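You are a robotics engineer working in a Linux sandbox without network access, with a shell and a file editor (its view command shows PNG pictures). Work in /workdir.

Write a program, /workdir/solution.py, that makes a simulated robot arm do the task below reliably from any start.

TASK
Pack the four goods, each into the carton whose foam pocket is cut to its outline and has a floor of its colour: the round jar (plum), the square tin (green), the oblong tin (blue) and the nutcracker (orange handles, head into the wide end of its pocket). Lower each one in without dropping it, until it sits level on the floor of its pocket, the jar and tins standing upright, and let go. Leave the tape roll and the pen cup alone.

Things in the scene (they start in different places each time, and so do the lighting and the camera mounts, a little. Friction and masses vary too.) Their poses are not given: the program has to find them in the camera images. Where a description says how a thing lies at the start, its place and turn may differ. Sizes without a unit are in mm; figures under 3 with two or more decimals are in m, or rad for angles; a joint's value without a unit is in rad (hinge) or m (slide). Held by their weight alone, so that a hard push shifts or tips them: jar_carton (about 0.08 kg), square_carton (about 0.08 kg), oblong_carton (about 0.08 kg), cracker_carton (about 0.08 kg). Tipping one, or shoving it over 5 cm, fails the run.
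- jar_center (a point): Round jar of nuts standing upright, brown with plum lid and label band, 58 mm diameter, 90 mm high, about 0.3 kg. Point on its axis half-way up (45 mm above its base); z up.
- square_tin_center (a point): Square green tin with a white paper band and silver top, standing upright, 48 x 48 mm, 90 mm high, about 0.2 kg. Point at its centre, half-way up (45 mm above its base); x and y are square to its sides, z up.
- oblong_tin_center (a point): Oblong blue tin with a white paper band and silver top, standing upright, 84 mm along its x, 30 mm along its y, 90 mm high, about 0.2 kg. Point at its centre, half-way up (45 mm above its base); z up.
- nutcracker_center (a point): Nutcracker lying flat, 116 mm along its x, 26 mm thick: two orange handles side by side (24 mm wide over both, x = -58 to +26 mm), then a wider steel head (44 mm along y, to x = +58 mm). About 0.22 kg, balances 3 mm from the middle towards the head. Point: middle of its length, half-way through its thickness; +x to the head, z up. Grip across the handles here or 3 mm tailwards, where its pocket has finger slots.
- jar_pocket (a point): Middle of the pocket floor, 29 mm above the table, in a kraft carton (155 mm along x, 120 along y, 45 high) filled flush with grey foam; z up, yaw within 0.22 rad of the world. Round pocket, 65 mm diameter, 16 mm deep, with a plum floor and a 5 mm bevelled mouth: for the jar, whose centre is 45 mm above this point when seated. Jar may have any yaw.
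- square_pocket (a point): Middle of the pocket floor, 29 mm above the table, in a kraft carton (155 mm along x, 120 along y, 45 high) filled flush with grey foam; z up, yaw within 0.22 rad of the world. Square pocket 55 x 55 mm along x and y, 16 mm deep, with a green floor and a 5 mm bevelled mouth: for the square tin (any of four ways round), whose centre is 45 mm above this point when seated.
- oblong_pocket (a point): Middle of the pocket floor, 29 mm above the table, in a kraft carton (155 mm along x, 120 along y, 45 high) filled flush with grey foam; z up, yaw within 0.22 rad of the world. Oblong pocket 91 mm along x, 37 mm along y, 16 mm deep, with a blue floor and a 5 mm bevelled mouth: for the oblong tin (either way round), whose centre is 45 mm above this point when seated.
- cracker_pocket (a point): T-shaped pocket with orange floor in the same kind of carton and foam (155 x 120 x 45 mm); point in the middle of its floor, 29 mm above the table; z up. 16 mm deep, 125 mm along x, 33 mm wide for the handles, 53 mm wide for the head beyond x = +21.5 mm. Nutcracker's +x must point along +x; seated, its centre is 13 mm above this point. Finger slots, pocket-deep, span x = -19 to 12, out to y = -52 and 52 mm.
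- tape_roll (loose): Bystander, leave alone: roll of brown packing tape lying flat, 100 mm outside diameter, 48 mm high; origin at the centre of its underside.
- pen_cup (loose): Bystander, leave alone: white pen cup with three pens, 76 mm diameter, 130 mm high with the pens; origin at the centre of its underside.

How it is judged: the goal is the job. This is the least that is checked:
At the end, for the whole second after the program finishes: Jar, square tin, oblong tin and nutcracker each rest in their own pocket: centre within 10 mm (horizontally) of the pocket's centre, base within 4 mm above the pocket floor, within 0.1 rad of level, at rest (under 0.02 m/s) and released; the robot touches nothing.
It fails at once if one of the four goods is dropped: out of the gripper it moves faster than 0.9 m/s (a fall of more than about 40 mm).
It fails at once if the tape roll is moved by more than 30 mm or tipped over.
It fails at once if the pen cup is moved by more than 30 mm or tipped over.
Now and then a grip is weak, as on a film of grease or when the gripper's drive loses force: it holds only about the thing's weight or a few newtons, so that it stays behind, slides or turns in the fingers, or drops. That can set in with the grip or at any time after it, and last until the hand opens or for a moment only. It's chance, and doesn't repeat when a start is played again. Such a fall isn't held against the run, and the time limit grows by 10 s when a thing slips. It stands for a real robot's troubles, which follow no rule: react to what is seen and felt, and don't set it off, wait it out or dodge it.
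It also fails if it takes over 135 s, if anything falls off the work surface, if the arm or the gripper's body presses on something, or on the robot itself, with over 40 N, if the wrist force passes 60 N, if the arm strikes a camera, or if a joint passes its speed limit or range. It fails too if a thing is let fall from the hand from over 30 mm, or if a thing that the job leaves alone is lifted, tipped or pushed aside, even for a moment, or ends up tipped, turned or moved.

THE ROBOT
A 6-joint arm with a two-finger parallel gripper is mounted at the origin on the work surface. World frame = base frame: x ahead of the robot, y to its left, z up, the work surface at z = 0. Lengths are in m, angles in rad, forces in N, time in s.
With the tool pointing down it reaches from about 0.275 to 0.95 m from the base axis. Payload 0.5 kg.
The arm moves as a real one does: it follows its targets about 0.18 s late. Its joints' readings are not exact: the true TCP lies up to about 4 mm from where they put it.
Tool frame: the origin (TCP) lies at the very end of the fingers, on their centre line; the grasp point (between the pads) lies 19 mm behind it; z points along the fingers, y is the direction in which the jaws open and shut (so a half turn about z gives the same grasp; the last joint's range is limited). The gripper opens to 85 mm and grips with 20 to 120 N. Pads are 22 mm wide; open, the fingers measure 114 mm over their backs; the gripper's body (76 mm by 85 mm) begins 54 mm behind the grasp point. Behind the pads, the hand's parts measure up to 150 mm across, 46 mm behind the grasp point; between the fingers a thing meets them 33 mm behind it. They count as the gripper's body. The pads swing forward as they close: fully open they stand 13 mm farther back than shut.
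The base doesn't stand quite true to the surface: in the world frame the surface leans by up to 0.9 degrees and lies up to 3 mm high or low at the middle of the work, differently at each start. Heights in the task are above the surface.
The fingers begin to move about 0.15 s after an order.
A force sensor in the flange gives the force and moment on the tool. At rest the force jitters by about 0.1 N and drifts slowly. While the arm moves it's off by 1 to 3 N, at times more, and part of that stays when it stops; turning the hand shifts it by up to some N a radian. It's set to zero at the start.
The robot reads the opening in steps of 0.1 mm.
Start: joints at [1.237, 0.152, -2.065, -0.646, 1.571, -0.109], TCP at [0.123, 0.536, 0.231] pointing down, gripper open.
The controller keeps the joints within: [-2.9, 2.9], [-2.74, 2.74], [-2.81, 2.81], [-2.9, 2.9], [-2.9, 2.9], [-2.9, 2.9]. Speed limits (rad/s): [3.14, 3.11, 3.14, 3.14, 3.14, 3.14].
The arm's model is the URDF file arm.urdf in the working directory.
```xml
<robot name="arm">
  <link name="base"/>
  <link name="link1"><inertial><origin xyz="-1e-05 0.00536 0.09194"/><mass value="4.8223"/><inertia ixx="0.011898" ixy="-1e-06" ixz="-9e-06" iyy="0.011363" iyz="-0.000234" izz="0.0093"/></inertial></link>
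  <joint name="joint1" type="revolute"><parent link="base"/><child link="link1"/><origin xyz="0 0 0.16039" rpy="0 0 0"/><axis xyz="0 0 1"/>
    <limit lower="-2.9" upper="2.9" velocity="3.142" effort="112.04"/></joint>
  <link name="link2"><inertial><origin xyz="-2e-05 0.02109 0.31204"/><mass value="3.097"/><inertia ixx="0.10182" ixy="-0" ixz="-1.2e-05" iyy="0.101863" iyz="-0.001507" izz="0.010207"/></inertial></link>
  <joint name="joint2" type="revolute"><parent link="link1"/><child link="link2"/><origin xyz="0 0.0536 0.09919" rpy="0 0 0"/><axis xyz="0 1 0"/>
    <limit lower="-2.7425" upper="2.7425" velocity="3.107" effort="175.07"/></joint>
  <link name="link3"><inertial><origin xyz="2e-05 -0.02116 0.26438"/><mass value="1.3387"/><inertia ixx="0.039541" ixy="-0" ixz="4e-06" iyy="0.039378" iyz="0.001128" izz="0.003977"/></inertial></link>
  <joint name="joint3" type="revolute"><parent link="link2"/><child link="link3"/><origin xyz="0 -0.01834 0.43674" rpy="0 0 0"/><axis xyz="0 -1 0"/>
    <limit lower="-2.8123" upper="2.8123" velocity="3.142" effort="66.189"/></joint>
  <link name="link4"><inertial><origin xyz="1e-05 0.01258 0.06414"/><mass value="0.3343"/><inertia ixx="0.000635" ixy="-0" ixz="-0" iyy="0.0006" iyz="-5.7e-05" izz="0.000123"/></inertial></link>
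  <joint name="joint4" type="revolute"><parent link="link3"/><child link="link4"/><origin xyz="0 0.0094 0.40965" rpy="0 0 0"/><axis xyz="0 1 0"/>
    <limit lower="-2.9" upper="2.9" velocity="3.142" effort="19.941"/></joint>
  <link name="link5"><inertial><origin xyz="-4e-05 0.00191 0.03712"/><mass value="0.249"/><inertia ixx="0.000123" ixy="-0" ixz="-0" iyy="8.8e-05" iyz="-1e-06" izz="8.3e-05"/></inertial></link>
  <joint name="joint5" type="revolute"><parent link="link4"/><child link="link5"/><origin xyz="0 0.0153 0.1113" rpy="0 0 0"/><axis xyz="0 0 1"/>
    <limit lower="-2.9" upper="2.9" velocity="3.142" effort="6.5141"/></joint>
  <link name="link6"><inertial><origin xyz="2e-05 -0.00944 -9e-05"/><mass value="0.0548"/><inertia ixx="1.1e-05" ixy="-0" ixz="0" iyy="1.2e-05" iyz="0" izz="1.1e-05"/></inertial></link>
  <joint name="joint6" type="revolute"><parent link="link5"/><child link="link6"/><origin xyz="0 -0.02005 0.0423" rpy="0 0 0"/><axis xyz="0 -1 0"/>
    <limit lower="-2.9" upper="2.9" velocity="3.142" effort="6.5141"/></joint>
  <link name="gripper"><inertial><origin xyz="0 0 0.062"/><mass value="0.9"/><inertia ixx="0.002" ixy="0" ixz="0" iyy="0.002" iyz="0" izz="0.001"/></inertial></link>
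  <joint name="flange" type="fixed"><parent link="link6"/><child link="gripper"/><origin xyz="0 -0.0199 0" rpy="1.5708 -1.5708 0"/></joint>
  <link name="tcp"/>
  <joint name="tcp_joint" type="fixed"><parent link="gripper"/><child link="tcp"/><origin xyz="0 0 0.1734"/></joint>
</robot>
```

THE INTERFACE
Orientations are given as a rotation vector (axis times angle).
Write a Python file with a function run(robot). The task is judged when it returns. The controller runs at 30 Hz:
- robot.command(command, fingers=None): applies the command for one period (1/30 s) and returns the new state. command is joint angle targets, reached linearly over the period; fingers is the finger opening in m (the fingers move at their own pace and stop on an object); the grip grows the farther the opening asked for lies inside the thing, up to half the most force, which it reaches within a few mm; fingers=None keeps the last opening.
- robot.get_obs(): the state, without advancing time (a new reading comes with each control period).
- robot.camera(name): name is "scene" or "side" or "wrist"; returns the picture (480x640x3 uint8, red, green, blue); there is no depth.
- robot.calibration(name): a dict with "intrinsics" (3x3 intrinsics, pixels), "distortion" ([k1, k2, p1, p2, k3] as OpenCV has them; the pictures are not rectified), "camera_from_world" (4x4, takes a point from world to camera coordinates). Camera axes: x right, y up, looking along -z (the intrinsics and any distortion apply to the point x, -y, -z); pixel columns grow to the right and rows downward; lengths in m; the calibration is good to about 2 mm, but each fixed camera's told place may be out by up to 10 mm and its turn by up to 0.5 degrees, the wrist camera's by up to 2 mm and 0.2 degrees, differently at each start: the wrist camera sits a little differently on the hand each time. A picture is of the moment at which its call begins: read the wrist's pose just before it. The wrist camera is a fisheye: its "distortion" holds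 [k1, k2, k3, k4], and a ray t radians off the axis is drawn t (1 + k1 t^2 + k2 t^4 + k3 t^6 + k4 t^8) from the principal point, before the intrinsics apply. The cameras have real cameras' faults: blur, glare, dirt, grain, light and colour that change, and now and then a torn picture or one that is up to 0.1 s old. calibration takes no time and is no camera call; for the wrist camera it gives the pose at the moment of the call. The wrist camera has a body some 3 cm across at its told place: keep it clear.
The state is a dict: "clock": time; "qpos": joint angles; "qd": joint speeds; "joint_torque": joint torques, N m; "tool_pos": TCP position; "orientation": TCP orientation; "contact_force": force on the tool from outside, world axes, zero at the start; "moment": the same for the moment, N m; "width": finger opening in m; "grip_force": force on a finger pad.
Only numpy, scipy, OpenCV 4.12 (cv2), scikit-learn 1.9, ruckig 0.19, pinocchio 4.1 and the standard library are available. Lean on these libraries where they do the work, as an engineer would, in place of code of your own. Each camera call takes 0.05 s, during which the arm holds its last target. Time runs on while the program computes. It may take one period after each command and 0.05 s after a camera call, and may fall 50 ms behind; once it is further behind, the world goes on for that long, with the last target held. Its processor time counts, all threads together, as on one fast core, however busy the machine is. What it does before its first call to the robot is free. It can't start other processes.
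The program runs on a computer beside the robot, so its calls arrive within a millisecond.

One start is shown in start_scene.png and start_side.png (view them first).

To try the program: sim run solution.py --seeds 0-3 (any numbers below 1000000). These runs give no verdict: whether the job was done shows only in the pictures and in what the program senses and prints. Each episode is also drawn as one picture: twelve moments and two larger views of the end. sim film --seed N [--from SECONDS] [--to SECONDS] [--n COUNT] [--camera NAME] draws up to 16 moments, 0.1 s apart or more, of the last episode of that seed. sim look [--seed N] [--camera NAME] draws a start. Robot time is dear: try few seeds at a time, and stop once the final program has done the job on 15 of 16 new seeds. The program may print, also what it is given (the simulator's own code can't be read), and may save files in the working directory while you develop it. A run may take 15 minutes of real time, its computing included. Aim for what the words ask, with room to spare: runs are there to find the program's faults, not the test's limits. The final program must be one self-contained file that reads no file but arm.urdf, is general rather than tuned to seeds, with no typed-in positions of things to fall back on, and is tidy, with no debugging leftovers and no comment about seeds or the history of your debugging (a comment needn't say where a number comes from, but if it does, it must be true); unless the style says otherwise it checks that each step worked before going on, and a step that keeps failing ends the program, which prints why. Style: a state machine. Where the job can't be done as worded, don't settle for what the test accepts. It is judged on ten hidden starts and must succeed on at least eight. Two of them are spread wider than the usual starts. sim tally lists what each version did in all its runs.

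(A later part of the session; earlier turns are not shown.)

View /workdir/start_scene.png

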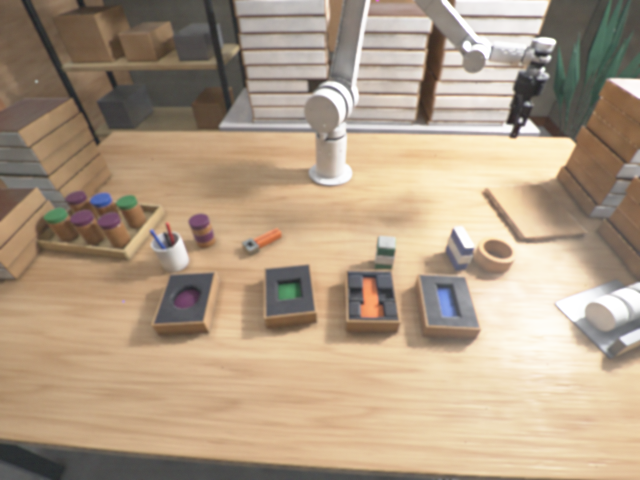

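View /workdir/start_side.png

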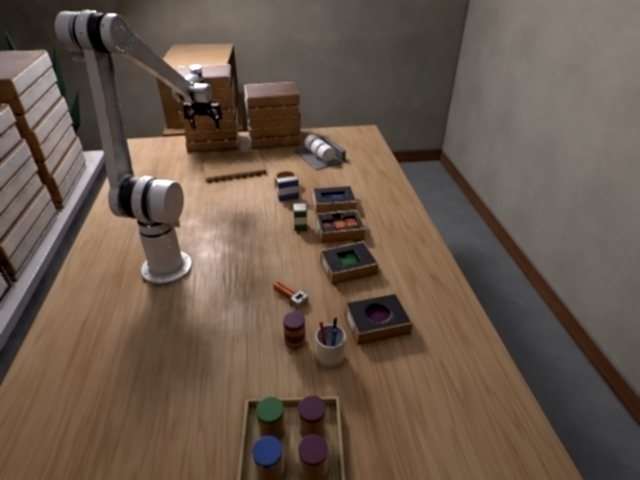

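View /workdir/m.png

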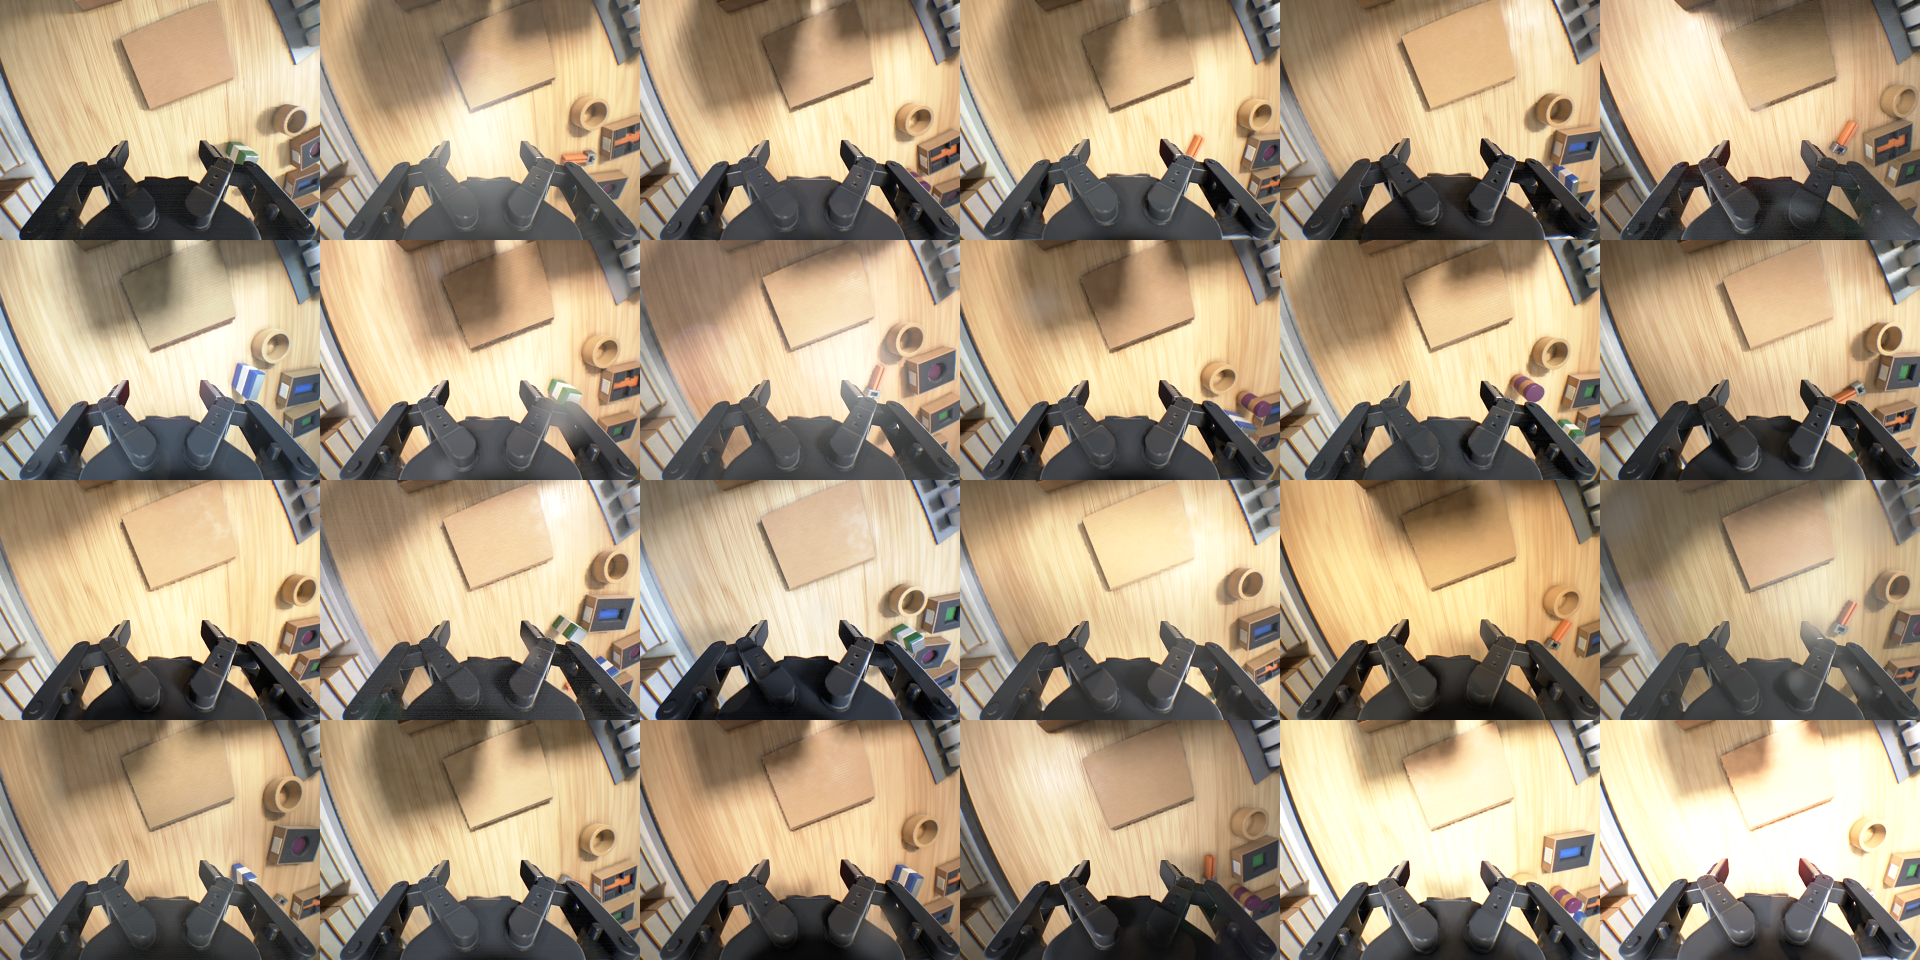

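```bash
cd /workdir; for s in 24 9 17; do sim run dev/p1.py --seeds $s >/dev/null; mv data/s_*.pkl data/survey$s.pkl; done
python -c "
import pickle,cv2,numpy as np
rows=[]
for s in (24,9,17,0):
    shots,log=pickle.load(open(f'data/survey{s}.pkl','rb'))
    rows.append(np.hstack([shots[i][1][...,::-1][a:a+300] for i,a in ((0,120),(4,0),(7,0))]))
cv2.imwrite(f'm.png',np.vstack(rows))
"
```

View /workdir/m.png

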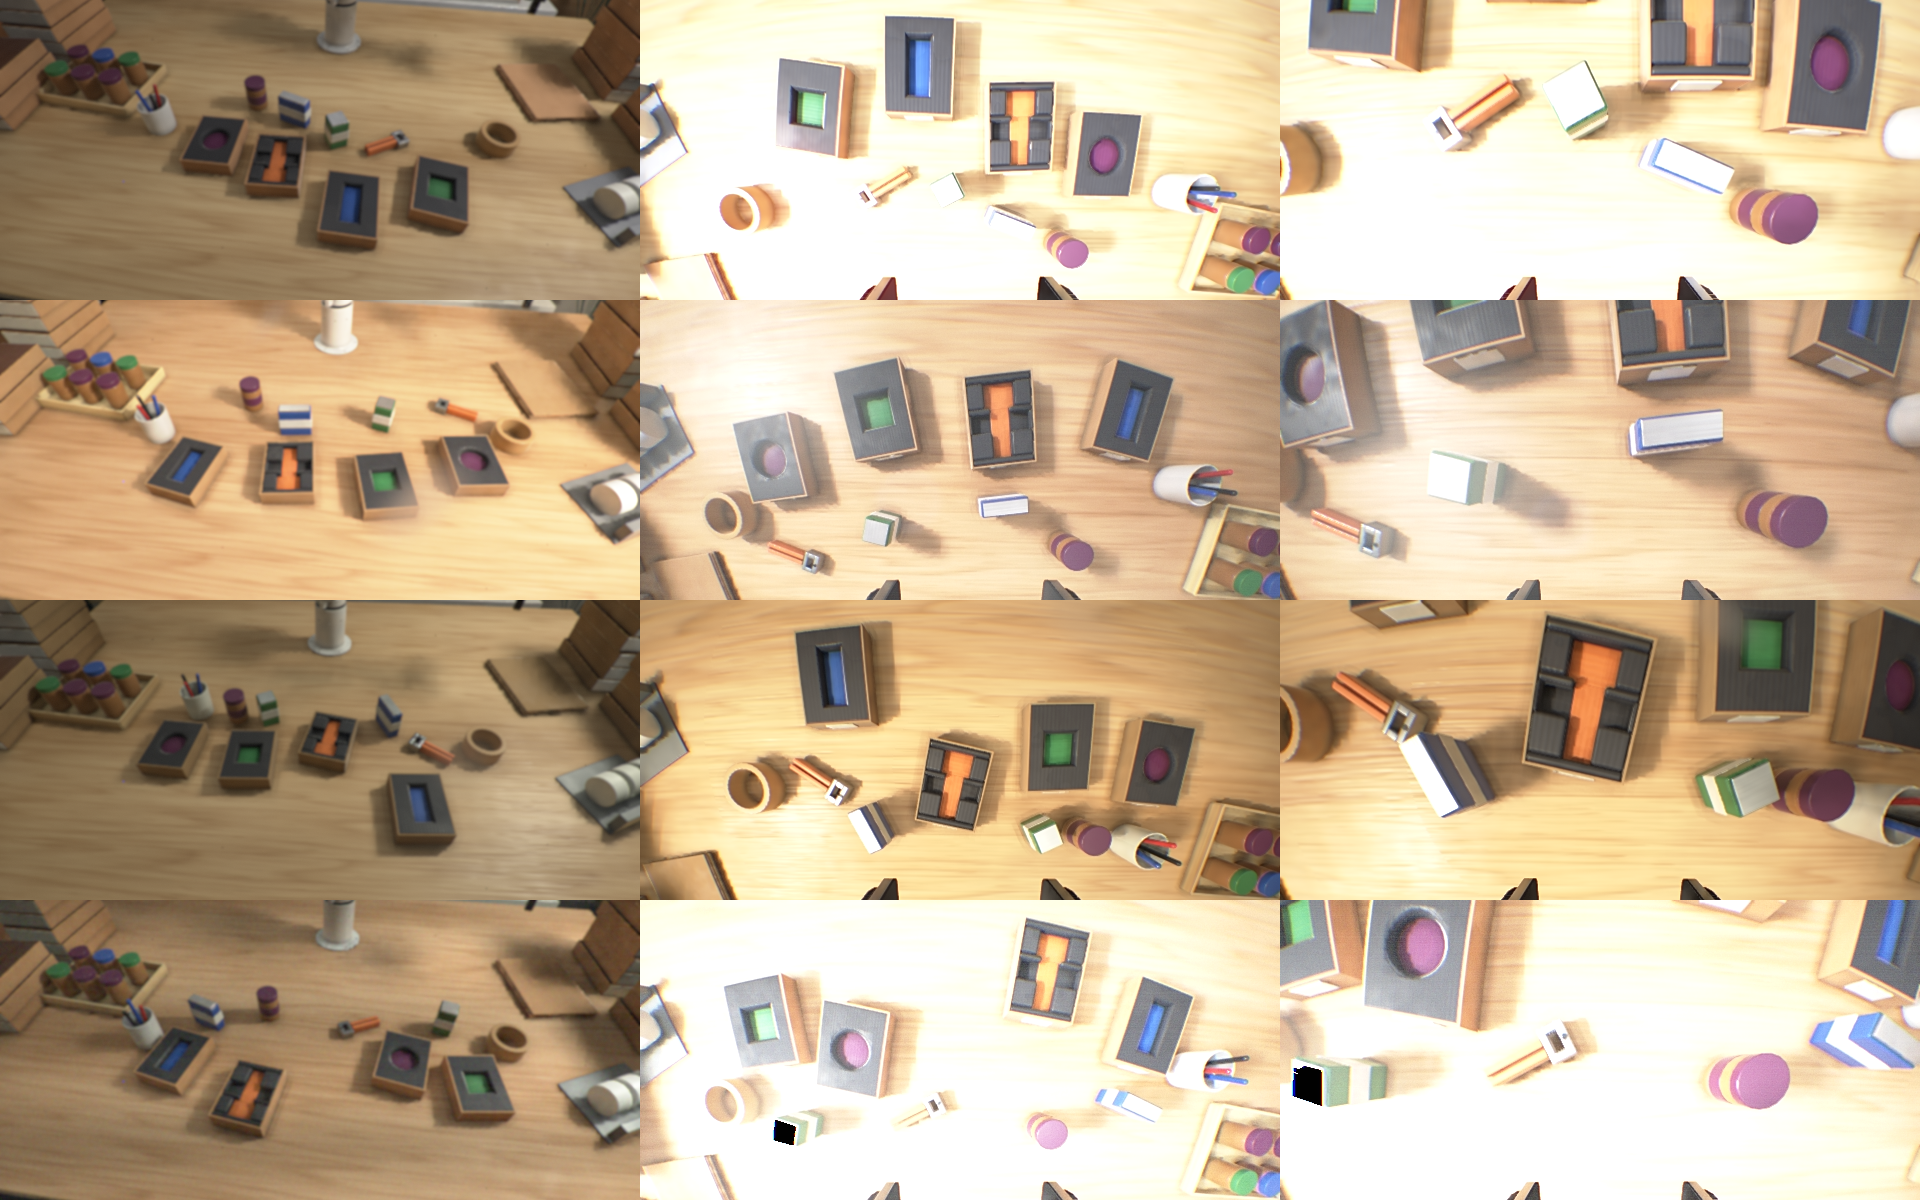

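```bash
cd /workdir; cat > dev/vis.py <<'E'
from dataclasses import dataclass
import cv2
import numpy as np
from scipy import ndimage, optimize
from scipy.spatial.transform import Rotation

cv2.setNumThreads(1)

# ---------------------------------------------------------------- geometry

def pose(position, yaw=0.0, rotation=None):
    """A 4x4 pose: `rotation` (if any) first, then `yaw` about the vertical."""
    T = np.eye(4)
    c, s = np.cos(yaw), np.sin(yaw)
    T[:2, :2] = [[c, -s], [s, c]]
    if rotation is not None:
        T[:3, :3] = T[:3, :3] @ rotation
    T[:3, 3] = position
    return T


def yaw_of(T):
    return np.arctan2(T[1, 0], T[0, 0])


def wrap(angle, period=2 * np.pi):
    return (angle + period / 2) % period - period / 2


def unit(v):
    return v / (np.linalg.norm(v, axis=-1, keepdims=True) + 1e-12)


def nudged(T, step):
    """T shifted by step[:3] and turned about its own origin by step[3:], in world axes."""
    return pose(T[:3, 3] + step[:3], 0.0, cv2.Rodrigues(np.asarray(step[3:], float))[0] @ T[:3, :3])

# ---------------------------------------------------------------- pictures

PLUM, GREEN, BLUE, ORANGE, GREY, FOAM = range(6)
FINGER_ROW = 274


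class View:
    """One picture, as maps of how strongly each colour shows, and the camera that took it."""

    def __init__(self, image, calibration, fisheye):
        self.image = image
        self.K = np.asarray(calibration["intrinsics"])
        self.k = np.asarray(calibration["distortion"])
        self.from_world = np.diag([1.0, -1.0, -1.0, 1.0]) @ calibration["camera_from_world"]
        self.fisheye = fisheye
        self.last_row = FINGER_ROW if fisheye else image.shape[0] - 3
        self._log = cv2.split(cv2.log(cv2.GaussianBlur(image.astype(np.float32), (0, 0), 0.7) + 25.0))
        self._maps = {}

    @property
    def eye(self):
        return -self.from_world[:3, :3].T @ self.from_world[:3, 3]

    def colour(self, colour):
        if colour not in self._maps:
            r, g, b = self._log
            self._maps[colour] = {
                PLUM: lambda: np.minimum(r, b) - g,
                GREEN: lambda: g - np.maximum(r, b),
                BLUE: lambda: b - np.maximum(r, g),
                ORANGE: lambda: np.minimum(1.5 * (r - g), r - b),
                GREY: lambda: b - r,
                FOAM: lambda: 0.5 * b - r,
            }[colour]()
        return self._maps[colour]

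    def project(self, points):
        p = points @ self.from_world[:3, :3].T + self.from_world[:3, 3]
        xy = p[..., :2] / np.maximum(p[..., 2:], 1e-3)
        r2 = xy[..., :1] ** 2 + xy[..., 1:] ** 2
        if self.fisheye:
            r = np.sqrt(r2) + 1e-9
            t = np.arctan(r)
            xy = xy * (t * np.polyval([*self.k[3::-1], 1.0], t * t) / r)
        else:
            k1, k2, p1, p2, k3 = self.k
            r2 = np.minimum(r2, 3.0)
            xy = xy * (np.polyval([k3, k2, k1, 1.0], r2) + 2 * (xy @ [[p2], [p1]])) + r2 * [p2, p1]
        return xy * np.diag(self.K)[:2] + self.K[:2, 2]

    def shows(self, uv):
        u, v = uv[..., 0], uv[..., 1]
        return (u > 2) & (u < self.image.shape[1] - 3) & (v > 2) & (v < self.last_row)

    def sample(self, colour, uv):
        """The colour map at pixel places uv, shaped (rows, columns, 2)."""
        return cv2.remap(self.colour(colour), uv.astype(np.float32), None, cv2.INTER_LINEAR,
                         borderMode=cv2.BORDER_REPLICATE)

# ---------------------------------------------------------------- edge models

UP = np.array([0.0, 0.0, 1.0])
NONE = np.zeros(3)
EDGE_STEP = 0.005


def rectangle(x0, x1, half_y, chamfer=0.0):
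    c = chamfer
    if not c:
        return np.array([(x0, -half_y), (x1, -half_y), (x1, half_y), (x0, half_y)])
    return np.array([(x0 + c, -half_y), (x1 - c, -half_y), (x1, c - half_y), (x1, half_y - c),
                     (x1 - c, half_y), (x0 + c, half_y), (x0, half_y - c), (x0, c - half_y)])


def circle(radius):
    a = np.linspace(0, 2 * np.pi, 32, endpoint=False)
    return radius * np.c_[np.cos(a), np.sin(a)]


def edge(a, b, face, neighbour=NONE):
    """Samples of the edge a-b of a coloured face. Seen from outside, the colour is on its left.

    It shows while the face is turned to the camera and the neighbouring face of the same
    colour, if any, is not. A row holds: point, direction, face normal, neighbour normal."""
    a, b = np.asarray(a, float), np.asarray(b, float)
    n = int(round(np.linalg.norm(b - a) / EDGE_STEP))
    return [np.r_[a + (b - a) * (i + 0.5) / n, unit(b - a), face, neighbour] for i in range(n)]


def sides(outline):
    """Each side of an anticlockwise outline: its ends, its normal and its two neighbours' normals."""
    ends = np.roll(outline, -1, 0)
    normals = unit(np.cross(np.c_[ends - outline, np.zeros(len(outline))], UP))
    return zip(outline, ends, normals, np.roll(normals, 1, 0), np.roll(normals, -1, 0))


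def band(outline, z0, z1, top=False, bottom=False):
    """Edges of a coloured band round a prism; top, bottom: that end has the colour too."""
    rows = []
    for a, b, normal, before, after in sides(outline):
        rows += edge([*a, z0], [*b, z0], normal, -UP if bottom else NONE)
        rows += edge([*b, z0], [*b, z1], normal, after)
        rows += edge([*b, z1], [*a, z1], normal, UP if top else NONE)
        rows += edge([*a, z1], [*a, z0], normal, before)
        if top:
            rows += edge([*a, z1], [*b, z1], UP, normal)
        if bottom:
            rows += edge([*b, z0], [*a, z0], -UP, normal)
    return rows


def patch(outline, z):
    return [row for a, b, *_ in sides(outline) for row in edge([*a, z], [*b, z], UP)]


def pocket_floor(outline, lip):
    """A sunken floor ends at the foot of the far walls and at the lip of the near ones."""
    rows = []
    for a, b, normal, *_ in sides(outline):
        rows += edge([*a, 0], [*b, 0], UP, normal) + edge([*a, lip], [*b, lip], UP, -normal)
    return rows


def model(*parts):
    return [(colour, np.array(rows)) for colour, rows in parts]


def tin_model(colour, hx, hy):
    outline = rectangle(-hx, hx, hy, 0.0015)
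    return model((colour, band(outline, -0.045, -0.017) + band(outline, 0.017, 0.045)))


def carton_model(colour, floor):
    return model((FOAM, patch(rectangle(-0.0745, 0.0745, 0.057), 0.016)), (colour, pocket_floor(floor, 0.011)))

T_OUT=np.array([(-62.5,-16.5),(21.5,-16.5),(21.5,-26.5),(62.5,-26.5),(62.5,26.5),(21.5,26.5),(21.5,16.5),(-62.5,16.5)])/1000
MODELS = dict(
    jar=model((PLUM, band(circle(0.029), 0.027, 0.045, top=True) + band(circle(0.029), -0.025, 0.005))),
    square=tin_model(GREEN, 0.024, 0.024),
    oblong=tin_model(BLUE, 0.042, 0.015),
    cracker=model((ORANGE, band(rectangle(-0.058, 0.026, 0.012), -0.013, 0.013, True, True)),
                  (GREY, band(rectangle(0.026, 0.058, 0.022), -0.013, 0.013, True, True))),
    jar_p=carton_model(PLUM, circle(0.0325)),
    square_p=carton_model(GREEN, rectangle(-0.0275, 0.0275, 0.0275)),
    oblong_p=carton_model(BLUE, rectangle(-0.0455, 0.0455, 0.0185)),
    cracker_p=carton_model(ORANGE, T_OUT),
    cup=model((GREY, band(circle(0.038), -0.045, 0.045, top=True))),
)

# ---------------------------------------------------------------- model fitting

CONTRAST = 0.12


def visible_edges(rows, T, view):
    """Model points of the edges in view, their pixels, and picture normals pointing into the colour."""
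    points = rows[:, :3] @ T[:3, :3].T + T[:3, 3]
    to_eye = unit(view.eye - points) @ T[:3, :3]
    keep = (np.einsum("ij,ij->i", rows[:, 6:9], to_eye) > 0.05) & (np.einsum("ij,ij->i", rows[:, 9:], to_eye) <= 0.05)
    rows, points = rows[keep], points[keep]
    uv, ahead = view.project(np.stack([points, points + 0.001 * rows[:, 3:6] @ T[:3, :3].T]))
    along = ahead - uv
    keep = view.shows(uv)
    length = np.linalg.norm(along[keep], axis=1)
    return rows[keep, :3], uv[keep], unit(along[keep])[:, ::-1] * [1, -1], length / (length.max(initial=0) + 1e-9)


def support(parts, T, views, shifts=np.zeros((1, 3)), reach=1.5):
    """How well the pictures show the model's edges (0 to 1), at pose T moved by each shift."""
    total, count = np.zeros(len(shifts)), 0.0
    for view in views:
        centre = view.project(T[:3, 3] + np.vstack([NONE, shifts]))
        moved = (centre[1:] - centre[0])[:, None]
        for colour, rows in parts:
            _, uv, inward, w = visible_edges(rows, T, view)
            if len(uv):
                step = view.sample(colour, uv + reach * inward + moved) - view.sample(colour, uv - reach * inward + moved)
                total += np.tanh(step / CONTRAST) @ w
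                count += w.sum()
    return total / (count + 10.0)


def match_edges(parts, T, view, reach):
    """For each visible model point, the nearest strong picture edge along its normal."""
    offsets = np.arange(-reach, reach + 0.25, 0.5)
    found = []
    for colour, rows in parts:
        points, uv, inward, w = visible_edges(rows, T, view)
        if not len(uv):
            continue
        line = uv[:, None] + offsets[:, None] * inward[:, None]
        rise = view.sample(colour, line + inward[:, None]) - view.sample(colour, line - inward[:, None])
        best = np.argmax(rise * np.exp(-0.5 * (offsets / reach) ** 2), axis=1)
        near = np.abs(offsets - offsets[best, None]) <= 1.0
        peak = np.where(near, rise, 0).max(axis=1)
        mass = np.where(np.abs(offsets - offsets[best, None]) <= 1.5, np.maximum(rise - 0.6 * peak[:, None], 0), 0)
        offset = mass @ offsets / (mass.sum(axis=1) + 1e-9)
        weight = np.sqrt(w) * np.tanh(np.maximum(peak, 0) / CONTRAST) ** 2
        found.append(np.c_[points, uv + offset[:, None] * inward, inward, weight])
    return np.vstack(found) if found else np.zeros((0, 8))


def misfit(matches, T, view):
    uv = view.project(matches[:, :3] @ T[:3, :3].T + T[:3, 3])
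    return np.einsum("ij,ij->i", uv - matches[:, 3:5], matches[:, 5:7]) * matches[:, 7]


LEVEL = np.array([0.01, 0.01, 0.003, 0.001, 0.001, 0.2])
FREE = np.array([0.01, 0.01, 0.01, 0.2, 0.2, 0.2])


def refine(parts, start, views, freedom=LEVEL, reaches=(5, 3, 2, 2)):
    """Least-squares fit of the model's edges to the pictures; freedom: prior spread of the pose."""
    x = np.zeros(6)
    for reach in reaches:
        matches = [match_edges(parts, nudged(start, x * freedom), view, reach) for view in views]

        def residuals(x):
            T = nudged(start, x * freedom)
            return np.concatenate([0.5 * x] + [misfit(m, T, view) for m, view in zip(matches, views)])

        x = optimize.least_squares(residuals, x, loss="soft_l1", f_scale=0.5, max_nfev=5).x
    return nudged(start, x * freedom)


def grid(half, step):
    a = np.arange(-half, half + step / 2, step)
    x, y = np.meshgrid(a, a)
    return np.c_[x.ravel(), y.ravel(), np.zeros(x.size)]


def search(parts, starts, views, half=0.024, step=0.004):
    """The best supported of the poses `starts`, each tried over a horizontal grid."""
    shifts = grid(half, step)
    scores = np.array([support(parts, T, views, shifts, reach=2.0) for T in starts])
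    i, j = np.unravel_index(scores.argmax(), scores.shape)
    return scores[i, j], nudged(starts[i], np.r_[shifts[j], NONE])


WORK_AREA = np.stack(np.meshgrid(np.arange(0.22, 0.86, 0.006), np.arange(-0.56, 0.56, 0.006), indexing="ij"), -1)


def colour_spots(colour, heights, views, allowed, count):
    """The places where the views agree best on a colour at the given heights."""
    votes, seen = 0.0, 0.0
    for z in heights:
        points = np.dstack([WORK_AREA, np.full(WORK_AREA.shape[:2], z)])
        for view in views:
            uv = view.project(points)
            shown, value = view.shows(uv), view.sample(colour, uv)
            if shown.any():
                votes += shown * np.clip(value - np.median(value[shown]), 0, 0.5)
                seen += shown
    votes = ndimage.gaussian_filter(votes / (seen + 1.0), 1.5) * allowed
    rows, columns = np.nonzero((votes == ndimage.maximum_filter(votes, 9)) & (votes > 0))
    order = np.argsort(-votes[rows, columns])[:count]
    return WORK_AREA[rows[order], columns[order]]


def register(view, things):
    """Correct a fixed camera's told pose so that it sees the known (model, pose) pairs where they are."""
    shifts = grid(0.036, 0.004)
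    shift = shifts[sum(support(parts, T, [view], shifts, 2.0) for parts, T in things).argmax()]
    told = np.linalg.inv(view.from_world)
    freedom = np.array([0.005] * 3 + [0.005] * 3)
    x = np.r_[-shift, NONE] / freedom
    view.from_world = np.linalg.inv(nudged(told, x * freedom))
    for reach in (4, 3, 2):
        matches = [match_edges(parts, T, view, reach) for parts, T in things]

        def residuals(x):
            view.from_world = np.linalg.inv(nudged(told, x * freedom))
            return np.concatenate([x] + [misfit(m, T, view) for m, (_, T) in zip(matches, things)])

        x = optimize.least_squares(residuals, x, loss="soft_l1", f_scale=0.5, max_nfev=5).x
        view.from_world = np.linalg.inv(nudged(told, x * freedom))
E
cat > dev/t1.py <<'E'
import sys,pickle,time
sys.path.insert(0,'dev')
from vis import *
np.set_printoptions(precision=4,suppress=True,linewidth=160)
def overlay(parts,T,v,r=55,S=300):
    c=v.project(T[:3,3]); k=S/(2*r)
    M=np.array([[k,0,S/2-k*c[0]],[0,k,S/2-k*c[1]]])
    im=cv2.warpAffine(v.image[...,::-1].copy(),M,(S,S),flags=cv2.INTER_CUBIC)
    for col,rows in parts:
        _,uv,n,w=visible_edges(rows,T,v)
        for p in uv: cv2.circle(im,tuple(np.round((p-c)*k+S/2).astype(int)),1,(0,0,255) if col!=ORANGE else (255,0,0),-1)
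    return im
def inside(T,m=0.):
    p=(WORK_AREA-T[:2,3])@T[:2,:2]
    return (abs(p[...,0])<.0775+m)&(abs(p[...,1])<.06+m)
res={}
for s in (0,7,8,9,17,24):
    shots,_=pickle.load(open(f'data/survey{s}.pkl','rb'))
    V=[View(x[1],x[2],x[0]=='wrist') for x in shots]
    W=V[3:6]; P={}; allowed=np.ones(WORK_AREA.shape[:2],bool)
    print('seed',s)
    for n,col in (('jar_p',PLUM),('square_p',GREEN),('oblong_p',BLUE),('cracker_p',ORANGE)):
        t=time.process_time()
        c=[search(MODELS[n],[pose([*xy,.029],y) for y in (-.2,-.1,0,.1,.2)],W,half=.036 if col==ORANGE else .02) for xy in colour_spots(col,[.03],W,True,8)]
        sc=[x[0] for x in c]; T=refine(MODELS[n],c[np.argmax(sc)][1],W); P[n]=T; allowed&=~inside(T,.01)
        print(n,np.round(sc,2),T[:3,3],round(yaw_of(T),3),support(MODELS[n],T,W),round(time.process_time()-t,2))
    F=[V[-2],V[-1]]
    for v in F:
        e=v.eye;t=time.process_time();register(v,[(MODELS[n],P[n]) for n in P]);print('reg',v.eye-e,[support(MODELS[n],P[n],[v])[0].round(2) for n in P],time.process_time()-t)
    A=W+F
    for n,col,z,hs,yaws in (('jar',PLUM,.045,[.03,.085],[0]),('square',GREEN,.045,[.015,.07],np.arange(6)*np.pi/12),('oblong',BLUE,.045,[.015,.07],np.arange(14)*np.pi/14),('cracker',ORANGE,.013,[.02],np.arange(32)*np.pi/16),('cup',GREY,.045,[.03,.07],[0])):
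        t=time.process_time()
        c=[search(MODELS[n],[pose([*(xy+(n=='cracker')*.016*np.array([np.cos(y),np.sin(y)])),z],y) for y in yaws],A) for xy in colour_spots(col,hs,A,allowed,5)]
        sc=[x[0] for x in c]; T=refine(MODELS[n],c[np.argmax(sc)][1],A); P[n]=T
        print(n,np.round(sc,2),T[:3,3],round(yaw_of(T),3),support(MODELS[n],T,A),round(time.process_time()-t,2))
    res[s]=P
    rows=[]
    for n in ('jar','square','oblong','cracker','cup'):
        T=refine(MODELS[n],P[n],V[6:9]);print(n,'close',T[:3,3]-P[n][:3,3],support(MODELS[n],T,V[6:9]))
        rows.append(np.hstack([overlay(MODELS[n],T,v) for v in V[6:9]]+[overlay(MODELS[n],P[n],v,30) for v in F]))
    cv2.imwrite(f'm{s}.png',np.vstack(rows))
pickle.dump(res,open('data/res.pkl','wb'))
E
OMP_NUM_THREADS=1 OPENBLAS_NUM_THREADS=1 python dev/t1.py
```

View /workdir/m8.png

```text
seed 0
jar_p [0.65 0.09 0.08 0.11 0.1  0.09 0.08 0.04] [0.5572 0.2052 0.0348] -0.218 [0.5886] 0.21
square_p [0.56 0.06 0.07 0.22 0.1  0.14 0.1  0.18] [0.6098 0.3724 0.0335] 0.094 [0.5261] 0.23
oblong_p [0.87 0.04 0.11 0.15 0.1  0.08 0.18 0.21] [ 0.605  -0.3544  0.0264] -0.225 [0.8975] 0.24
cracker_p [0.18 0.31 0.45 0.15 0.19 0.07 0.15 0.15] [ 0.6829 -0.1443  0.0318] -0.142 [0.4624] 0.46
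reg [ 0.01   -0.0038 -0.0163] [np.float64(0.85), np.float64(0.83), np.float64(0.76), np.float64(0.76)] 0.07224442299999989
reg [-0.0071 -0.0119  0.0219] [np.float64(0.46), np.float64(0.41), np.float64(0.83), np.float64(0.75)] 0.07614386900000003
jar [0.58 0.2  0.15 0.13 0.12] [ 0.4101 -0.1584  0.0493] -0.368 [0.5528] 0.11
square [0.17 0.24 0.1  0.12 0.09] [0.4144 0.3245 0.0575] 1.253 [0.2865] 0.2
oblong [0.37 0.19 0.24 0.2  0.16] [ 0.4595 -0.3195  0.0495] 1.205 [0.5341] 0.39
cracker [0.23 0.23 0.21 0.22 0.4 ] [0.431  0.0957 0.0172] -1.095 [0.3861] 1.14
cup [0.24 0.6  0.17 0.14 0.23] [ 0.5307 -0.466   0.04  ] 0.589 [0.6028] 0.1
jar close [ 0.0013 -0.0029 -0.0012] [0.6275]
square close [-0.0013 -0.0044 -0.001 ] [0.2799]
oblong close [ 0.0021 -0.0084 -0.0106] [0.6652]
cracker close [-0.0028 -0.0032 -0.0003] [0.3068]
cup close [ 0.0038 -0.0066 -0.0059] [0.5941]
seed 7
jar_p [0.94 0.12 0.11 0.12 0.15 0.11 0.08 0.09] [ 0.5977 -0.1128  0.0316] -0.129 [0.9558] 0.18
square_p [0.77 0.08 0.09 0.13 0.1  0.22 0.09 0.1 ] [0.6341 0.1304 0.0346] 0.137 [0.9226] 0.18
oblong_p [0.67 0.2  0.33 0.17 0.22 0.52 0.28 0.31] [0.5851 0.2986 0.0375] -0.108 [0.8877] 0.21
cracker_p [0.79 0.16 0.14 0.29 0.18 0.19 0.15 0.28] [ 0.5207 -0.2848  0.03  ] 0.017 [0.9363] 0.41
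reg [ 0.0216 -0.0073 -0.0174] [np.float64(0.84), np.float64(0.85), np.float64(0.86), np.float64(0.83)] 0.058877619000000436
reg [-0.0101 -0.0027  0.0184] [np.float64(0.72), np.float64(0.36), np.float64(0.36), np.float64(0.71)] 0.06175197600000004
jar [0.37 0.2  0.16 0.2  0.09] [0.4146 0.1893 0.0554] 1.119 [0.4626] 0.1
square [0.44 0.1  0.1  0.14 0.13] [ 0.4478 -0.1202  0.0478] 1.503 [0.4955] 0.18
oblong [0.41 0.23 0.13 0.22 0.17] [0.3556 0.394  0.0599] 1.33 [0.5192] 0.41
cracker [0.66 0.13 0.16 0.19 0.21] [ 0.3631 -0.2329  0.0138] 1.566 [0.6005] 0.77
cup [0.77 0.27 0.3  0.16 0.21] [ 0.4314 -0.4359  0.0401] 0.775 [0.7568] 0.08
jar close [ 0.0005  0.0003 -0.0051] [0.5003]
square close [ 0.0014 -0.0006 -0.0029] [0.6649]
oblong close [-0.0004  0.0013 -0.0076] [0.5411]
cracker close [ 0.0002 -0.0015 -0.0073] [0.6341]
cup close [ 0.0019 -0.0009 -0.0006] [0.6894]
seed 8
jar_p [0.94 0.11 0.35 0.23 0.28 0.27 0.32 0.51] [ 0.5241 -0.1291  0.0312] 0.12 [0.9213] 0.19
square_p [0.87 0.12 0.09 0.07 0.14 0.12 0.23 0.14] [0.6089 0.083  0.0298] -0.068 [0.9174] 0.16
oblong_p [0.93 0.19 0.3  0.14 0.23 0.19 0.2  0.24] [ 0.6085 -0.3454  0.0293] -0.115 [0.9175] 0.21
cracker_p [0.7  0.16 0.81 0.16 0.27 0.17 0.26 0.24] [0.5985 0.315  0.0323] -0.047 [0.8716] 0.36
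reg [ 0.0102 -0.0088 -0.0115] [np.float64(0.88), np.float64(0.88), np.float64(0.88), np.float64(0.79)] 0.05333368400000005
reg [-0.0053  0.0039  0.0157] [np.float64(0.72), np.float64(0.39), np.float64(0.84), np.float64(0.21)] 0.05780136499999955
jar [0.54 0.25 0.21 0.13 0.04] [0.4636 0.0736 0.0504] 0.752 [0.5401] 0.11
square [0.08 0.21 0.2  0.06 0.07] [0.3513 0.3516 0.0537] 1.146 [0.2115] 0.2
oblong [0.61 0.23 0.12 0.09 0.15] [ 0.3767 -0.1951  0.0535] 1.99 [0.661] 0.38
cracker [0.78 0.22 0.25 0.22 0.3 ] [ 0.4846 -0.3176  0.0147] 1.579 [0.7402] 0.77
cup [0.45 0.72 0.16 0.13 0.17] [ 0.5056 -0.4781  0.0425] 0.007 [0.6969] 0.08
jar close [ 0.0005 -0.0008 -0.005 ] [0.5437]
square close [-0.0004 -0.0013 -0.0006] [0.3018]
oblong close [-0.0004 -0.0027 -0.0055] [0.7526]
cracker close [ 0.0021 -0.0012 -0.0025] [0.6886]
cup close [ 0.0023 -0.0024 -0.0005] [0.6907]
seed 9
jar_p [0.65 0.2  0.22 0.1  0.21 0.24 0.16 0.14] [0.5469 0.3697 0.0299] 0.109 [0.7021] 0.23
square_p [0.79 0.12 0.22 0.14 0.05 0.04 0.15 0.25] [0.624  0.1569 0.0281] 0.175 [0.766] 0.27
oblong_p [0.9  0.16 0.16 0.31 0.28 0.32 0.19 0.24] [ 0.6288 -0.3057  0.0297] -0.201 [0.9113] 0.29
cracker_p [0.61 0.95 0.19 0.12 0.1  0.14 0.05 0.14] [ 0.6084 -0.0657  0.0293] 0.118 [0.9156] 0.56
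reg [ 0.0291 -0.0056 -0.0186] [np.float64(0.85), np.float64(0.87), np.float64(0.88), np.float64(0.91)] 0.07582156800000028
reg [-0.0049 -0.0154  0.009 ] [np.float64(0.18), np.float64(0.37), np.float64(0.76), np.float64(0.54)] 0.08556266899999976
jar [0.55 0.24 0.21 0.25 0.06] [ 0.3695 -0.2116  0.051 ] 0.076 [0.5579] 0.16
square [0.38 0.08 0.16 0.07 0.04] [0.4137 0.1589 0.0515] 1.32 [0.4148] 0.24
oblong [0.5  0.48 0.26 0.18 0.12] [ 0.4583 -0.0721  0.0515] 1.68 [0.5104] 0.53
cracker [0.55 0.16 0.21 0.11 0.18] [0.3445 0.3712 0.0173] -1.966 [0.5356] 1.21
cup [0.41 0.79 0.3  0.09 0.04] [ 0.5034 -0.4381  0.0457] 0.509 [0.733] 0.14
jar close [ 0.0002 -0.0022 -0.002 ] [0.6225]
square close [ 0.0006 -0.0022 -0.0047] [0.3101]
oblong close [ 0.0019 -0.0019 -0.0046] [0.4018]
cracker close [-0.0011  0.0015 -0.0071] [0.4683]
cup close [ 0.0016 -0.0034 -0.0026] [0.6021]
seed 17
jar_p [0.9  0.21 0.39 0.26 0.31 0.28 0.16 0.11] [ 0.5378 -0.376   0.0293] -0.067 [0.9107] 0.25
square_p [0.92 0.18 0.07 0.07 0.13 0.08 0.1  0.12] [ 0.5611 -0.1751  0.032 ] 0.038 [0.9431] 0.23
oblong_p [0.76 0.18 0.23 0.24 0.27 0.14 0.12 0.14] [0.6794 0.2251 0.0367] 0.037 [0.9018] 0.25
cracker_p [0.46 0.47 0.1  0.15 0.13 0.12 0.28 0.2 ] [0.4925 0.0206 0.0343] -0.215 [0.8777] 0.44
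reg [ 0.0119 -0.012  -0.0124] [np.float64(0.85), np.float64(0.88), np.float64(0.86), np.float64(0.86)] 0.0651267450000006
reg [-0.0072 -0.0094  0.0171] [np.float64(0.78), np.float64(0.77), np.float64(0.28), np.float64(0.34)] 0.07010836099999906
jar [0.59 0.38 0.18 0.26 0.09] [ 0.3991 -0.2428  0.0484] 0.807 [0.5495] 0.12
square [0.41 0.07 0.06 0.11 0.08] [ 0.4015 -0.1545  0.0499] 0.433 [0.4404] 0.24
oblong [0.55 0.19 0.25 0.13 0.2 ] [0.4151 0.1773 0.0532] 0.395 [0.5193] 0.46
cracker [0.44 0.28 0.22 0.18 0.18] [0.5054 0.283  0.0225] -2.215 [0.4762] 1.02
cup [0.34 0.36 0.67 0.17 0.14] [ 0.3745 -0.3637  0.0383] 0.422 [0.6283] 0.11
jar close [ 0.0007 -0.0019 -0.0046] [0.5124]
square close [ 0.0005 -0.0011 -0.004 ] [0.5591]
oblong close [ 0.005  -0.0002 -0.0008] [0.6053]
cracker close [-0.0015  0.0003 -0.0054] [0.4599]
cup close [ 0.0022 -0.0015 -0.0034] [0.6739]
seed 24
jar_p [0.95 0.17 0.28 0.16 0.24 0.13 0.27 0.15] [ 0.5508 -0.2674  0.0269] -0.006 [0.9269] 0.2
square_p [0.72 0.08 0.06 0.05 0.05 0.05 0.07 0.07] [0.6305 0.2752 0.0384] -0.192 [0.7401] 0.21
oblong_p [0.75 0.17 0.1  0.19 0.08 0.12 0.29 0.25] [0.6925 0.0771 0.0335] -0.047 [0.8744] 0.23
cracker_p [0.23 0.15 0.2  0.2  0.44 0.3  0.2  0.29] [ 0.5848 -0.102   0.03  ] 0.037 [0.403] 0.46
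reg [ 0.0274 -0.0163 -0.0142] [np.float64(0.86), np.float64(0.85), np.float64(0.9), np.float64(0.56)] 0.08091804000000025
reg [ 0.0002 -0.0125  0.0122] [np.float64(0.65), np.float64(0.09), np.float64(0.56), np.float64(0.46)] 0.08781890299999873
jar [0.53 0.24 0.21 0.22 0.14] [ 0.3713 -0.2054  0.0441] 0.507 [0.4759] 0.11
square [0.41 0.12 0.1  0.15 0.12] [0.4857 0.0294 0.0515] 0.488 [0.4115] 0.2
oblong [0.27 0.4  0.27 0.18 0.23] [ 0.4254 -0.0871  0.0514] 1.221 [0.4551] 0.45
cracker [0.17 0.3  0.29 0.25 0.2 ] [0.4428 0.3859 0.0381] -2.708 [0.2986] 1.2
cup [0.71 0.26 0.18 0.22 0.24] [ 0.4848 -0.4473  0.0368] -0.787 [0.7369] 0.13
jar close [ 0.0002 -0.0018 -0.0011] [0.5764]
square close [ 0.0034  0.0009 -0.0044] [0.4504]
oblong close [-0.0002 -0.0018 -0.0051] [0.4208]
cracker close [-0.0108 -0.0012  0.0005] [0.3029]
cup close [0.0018 0.0006 0.0004] [0.689]
```

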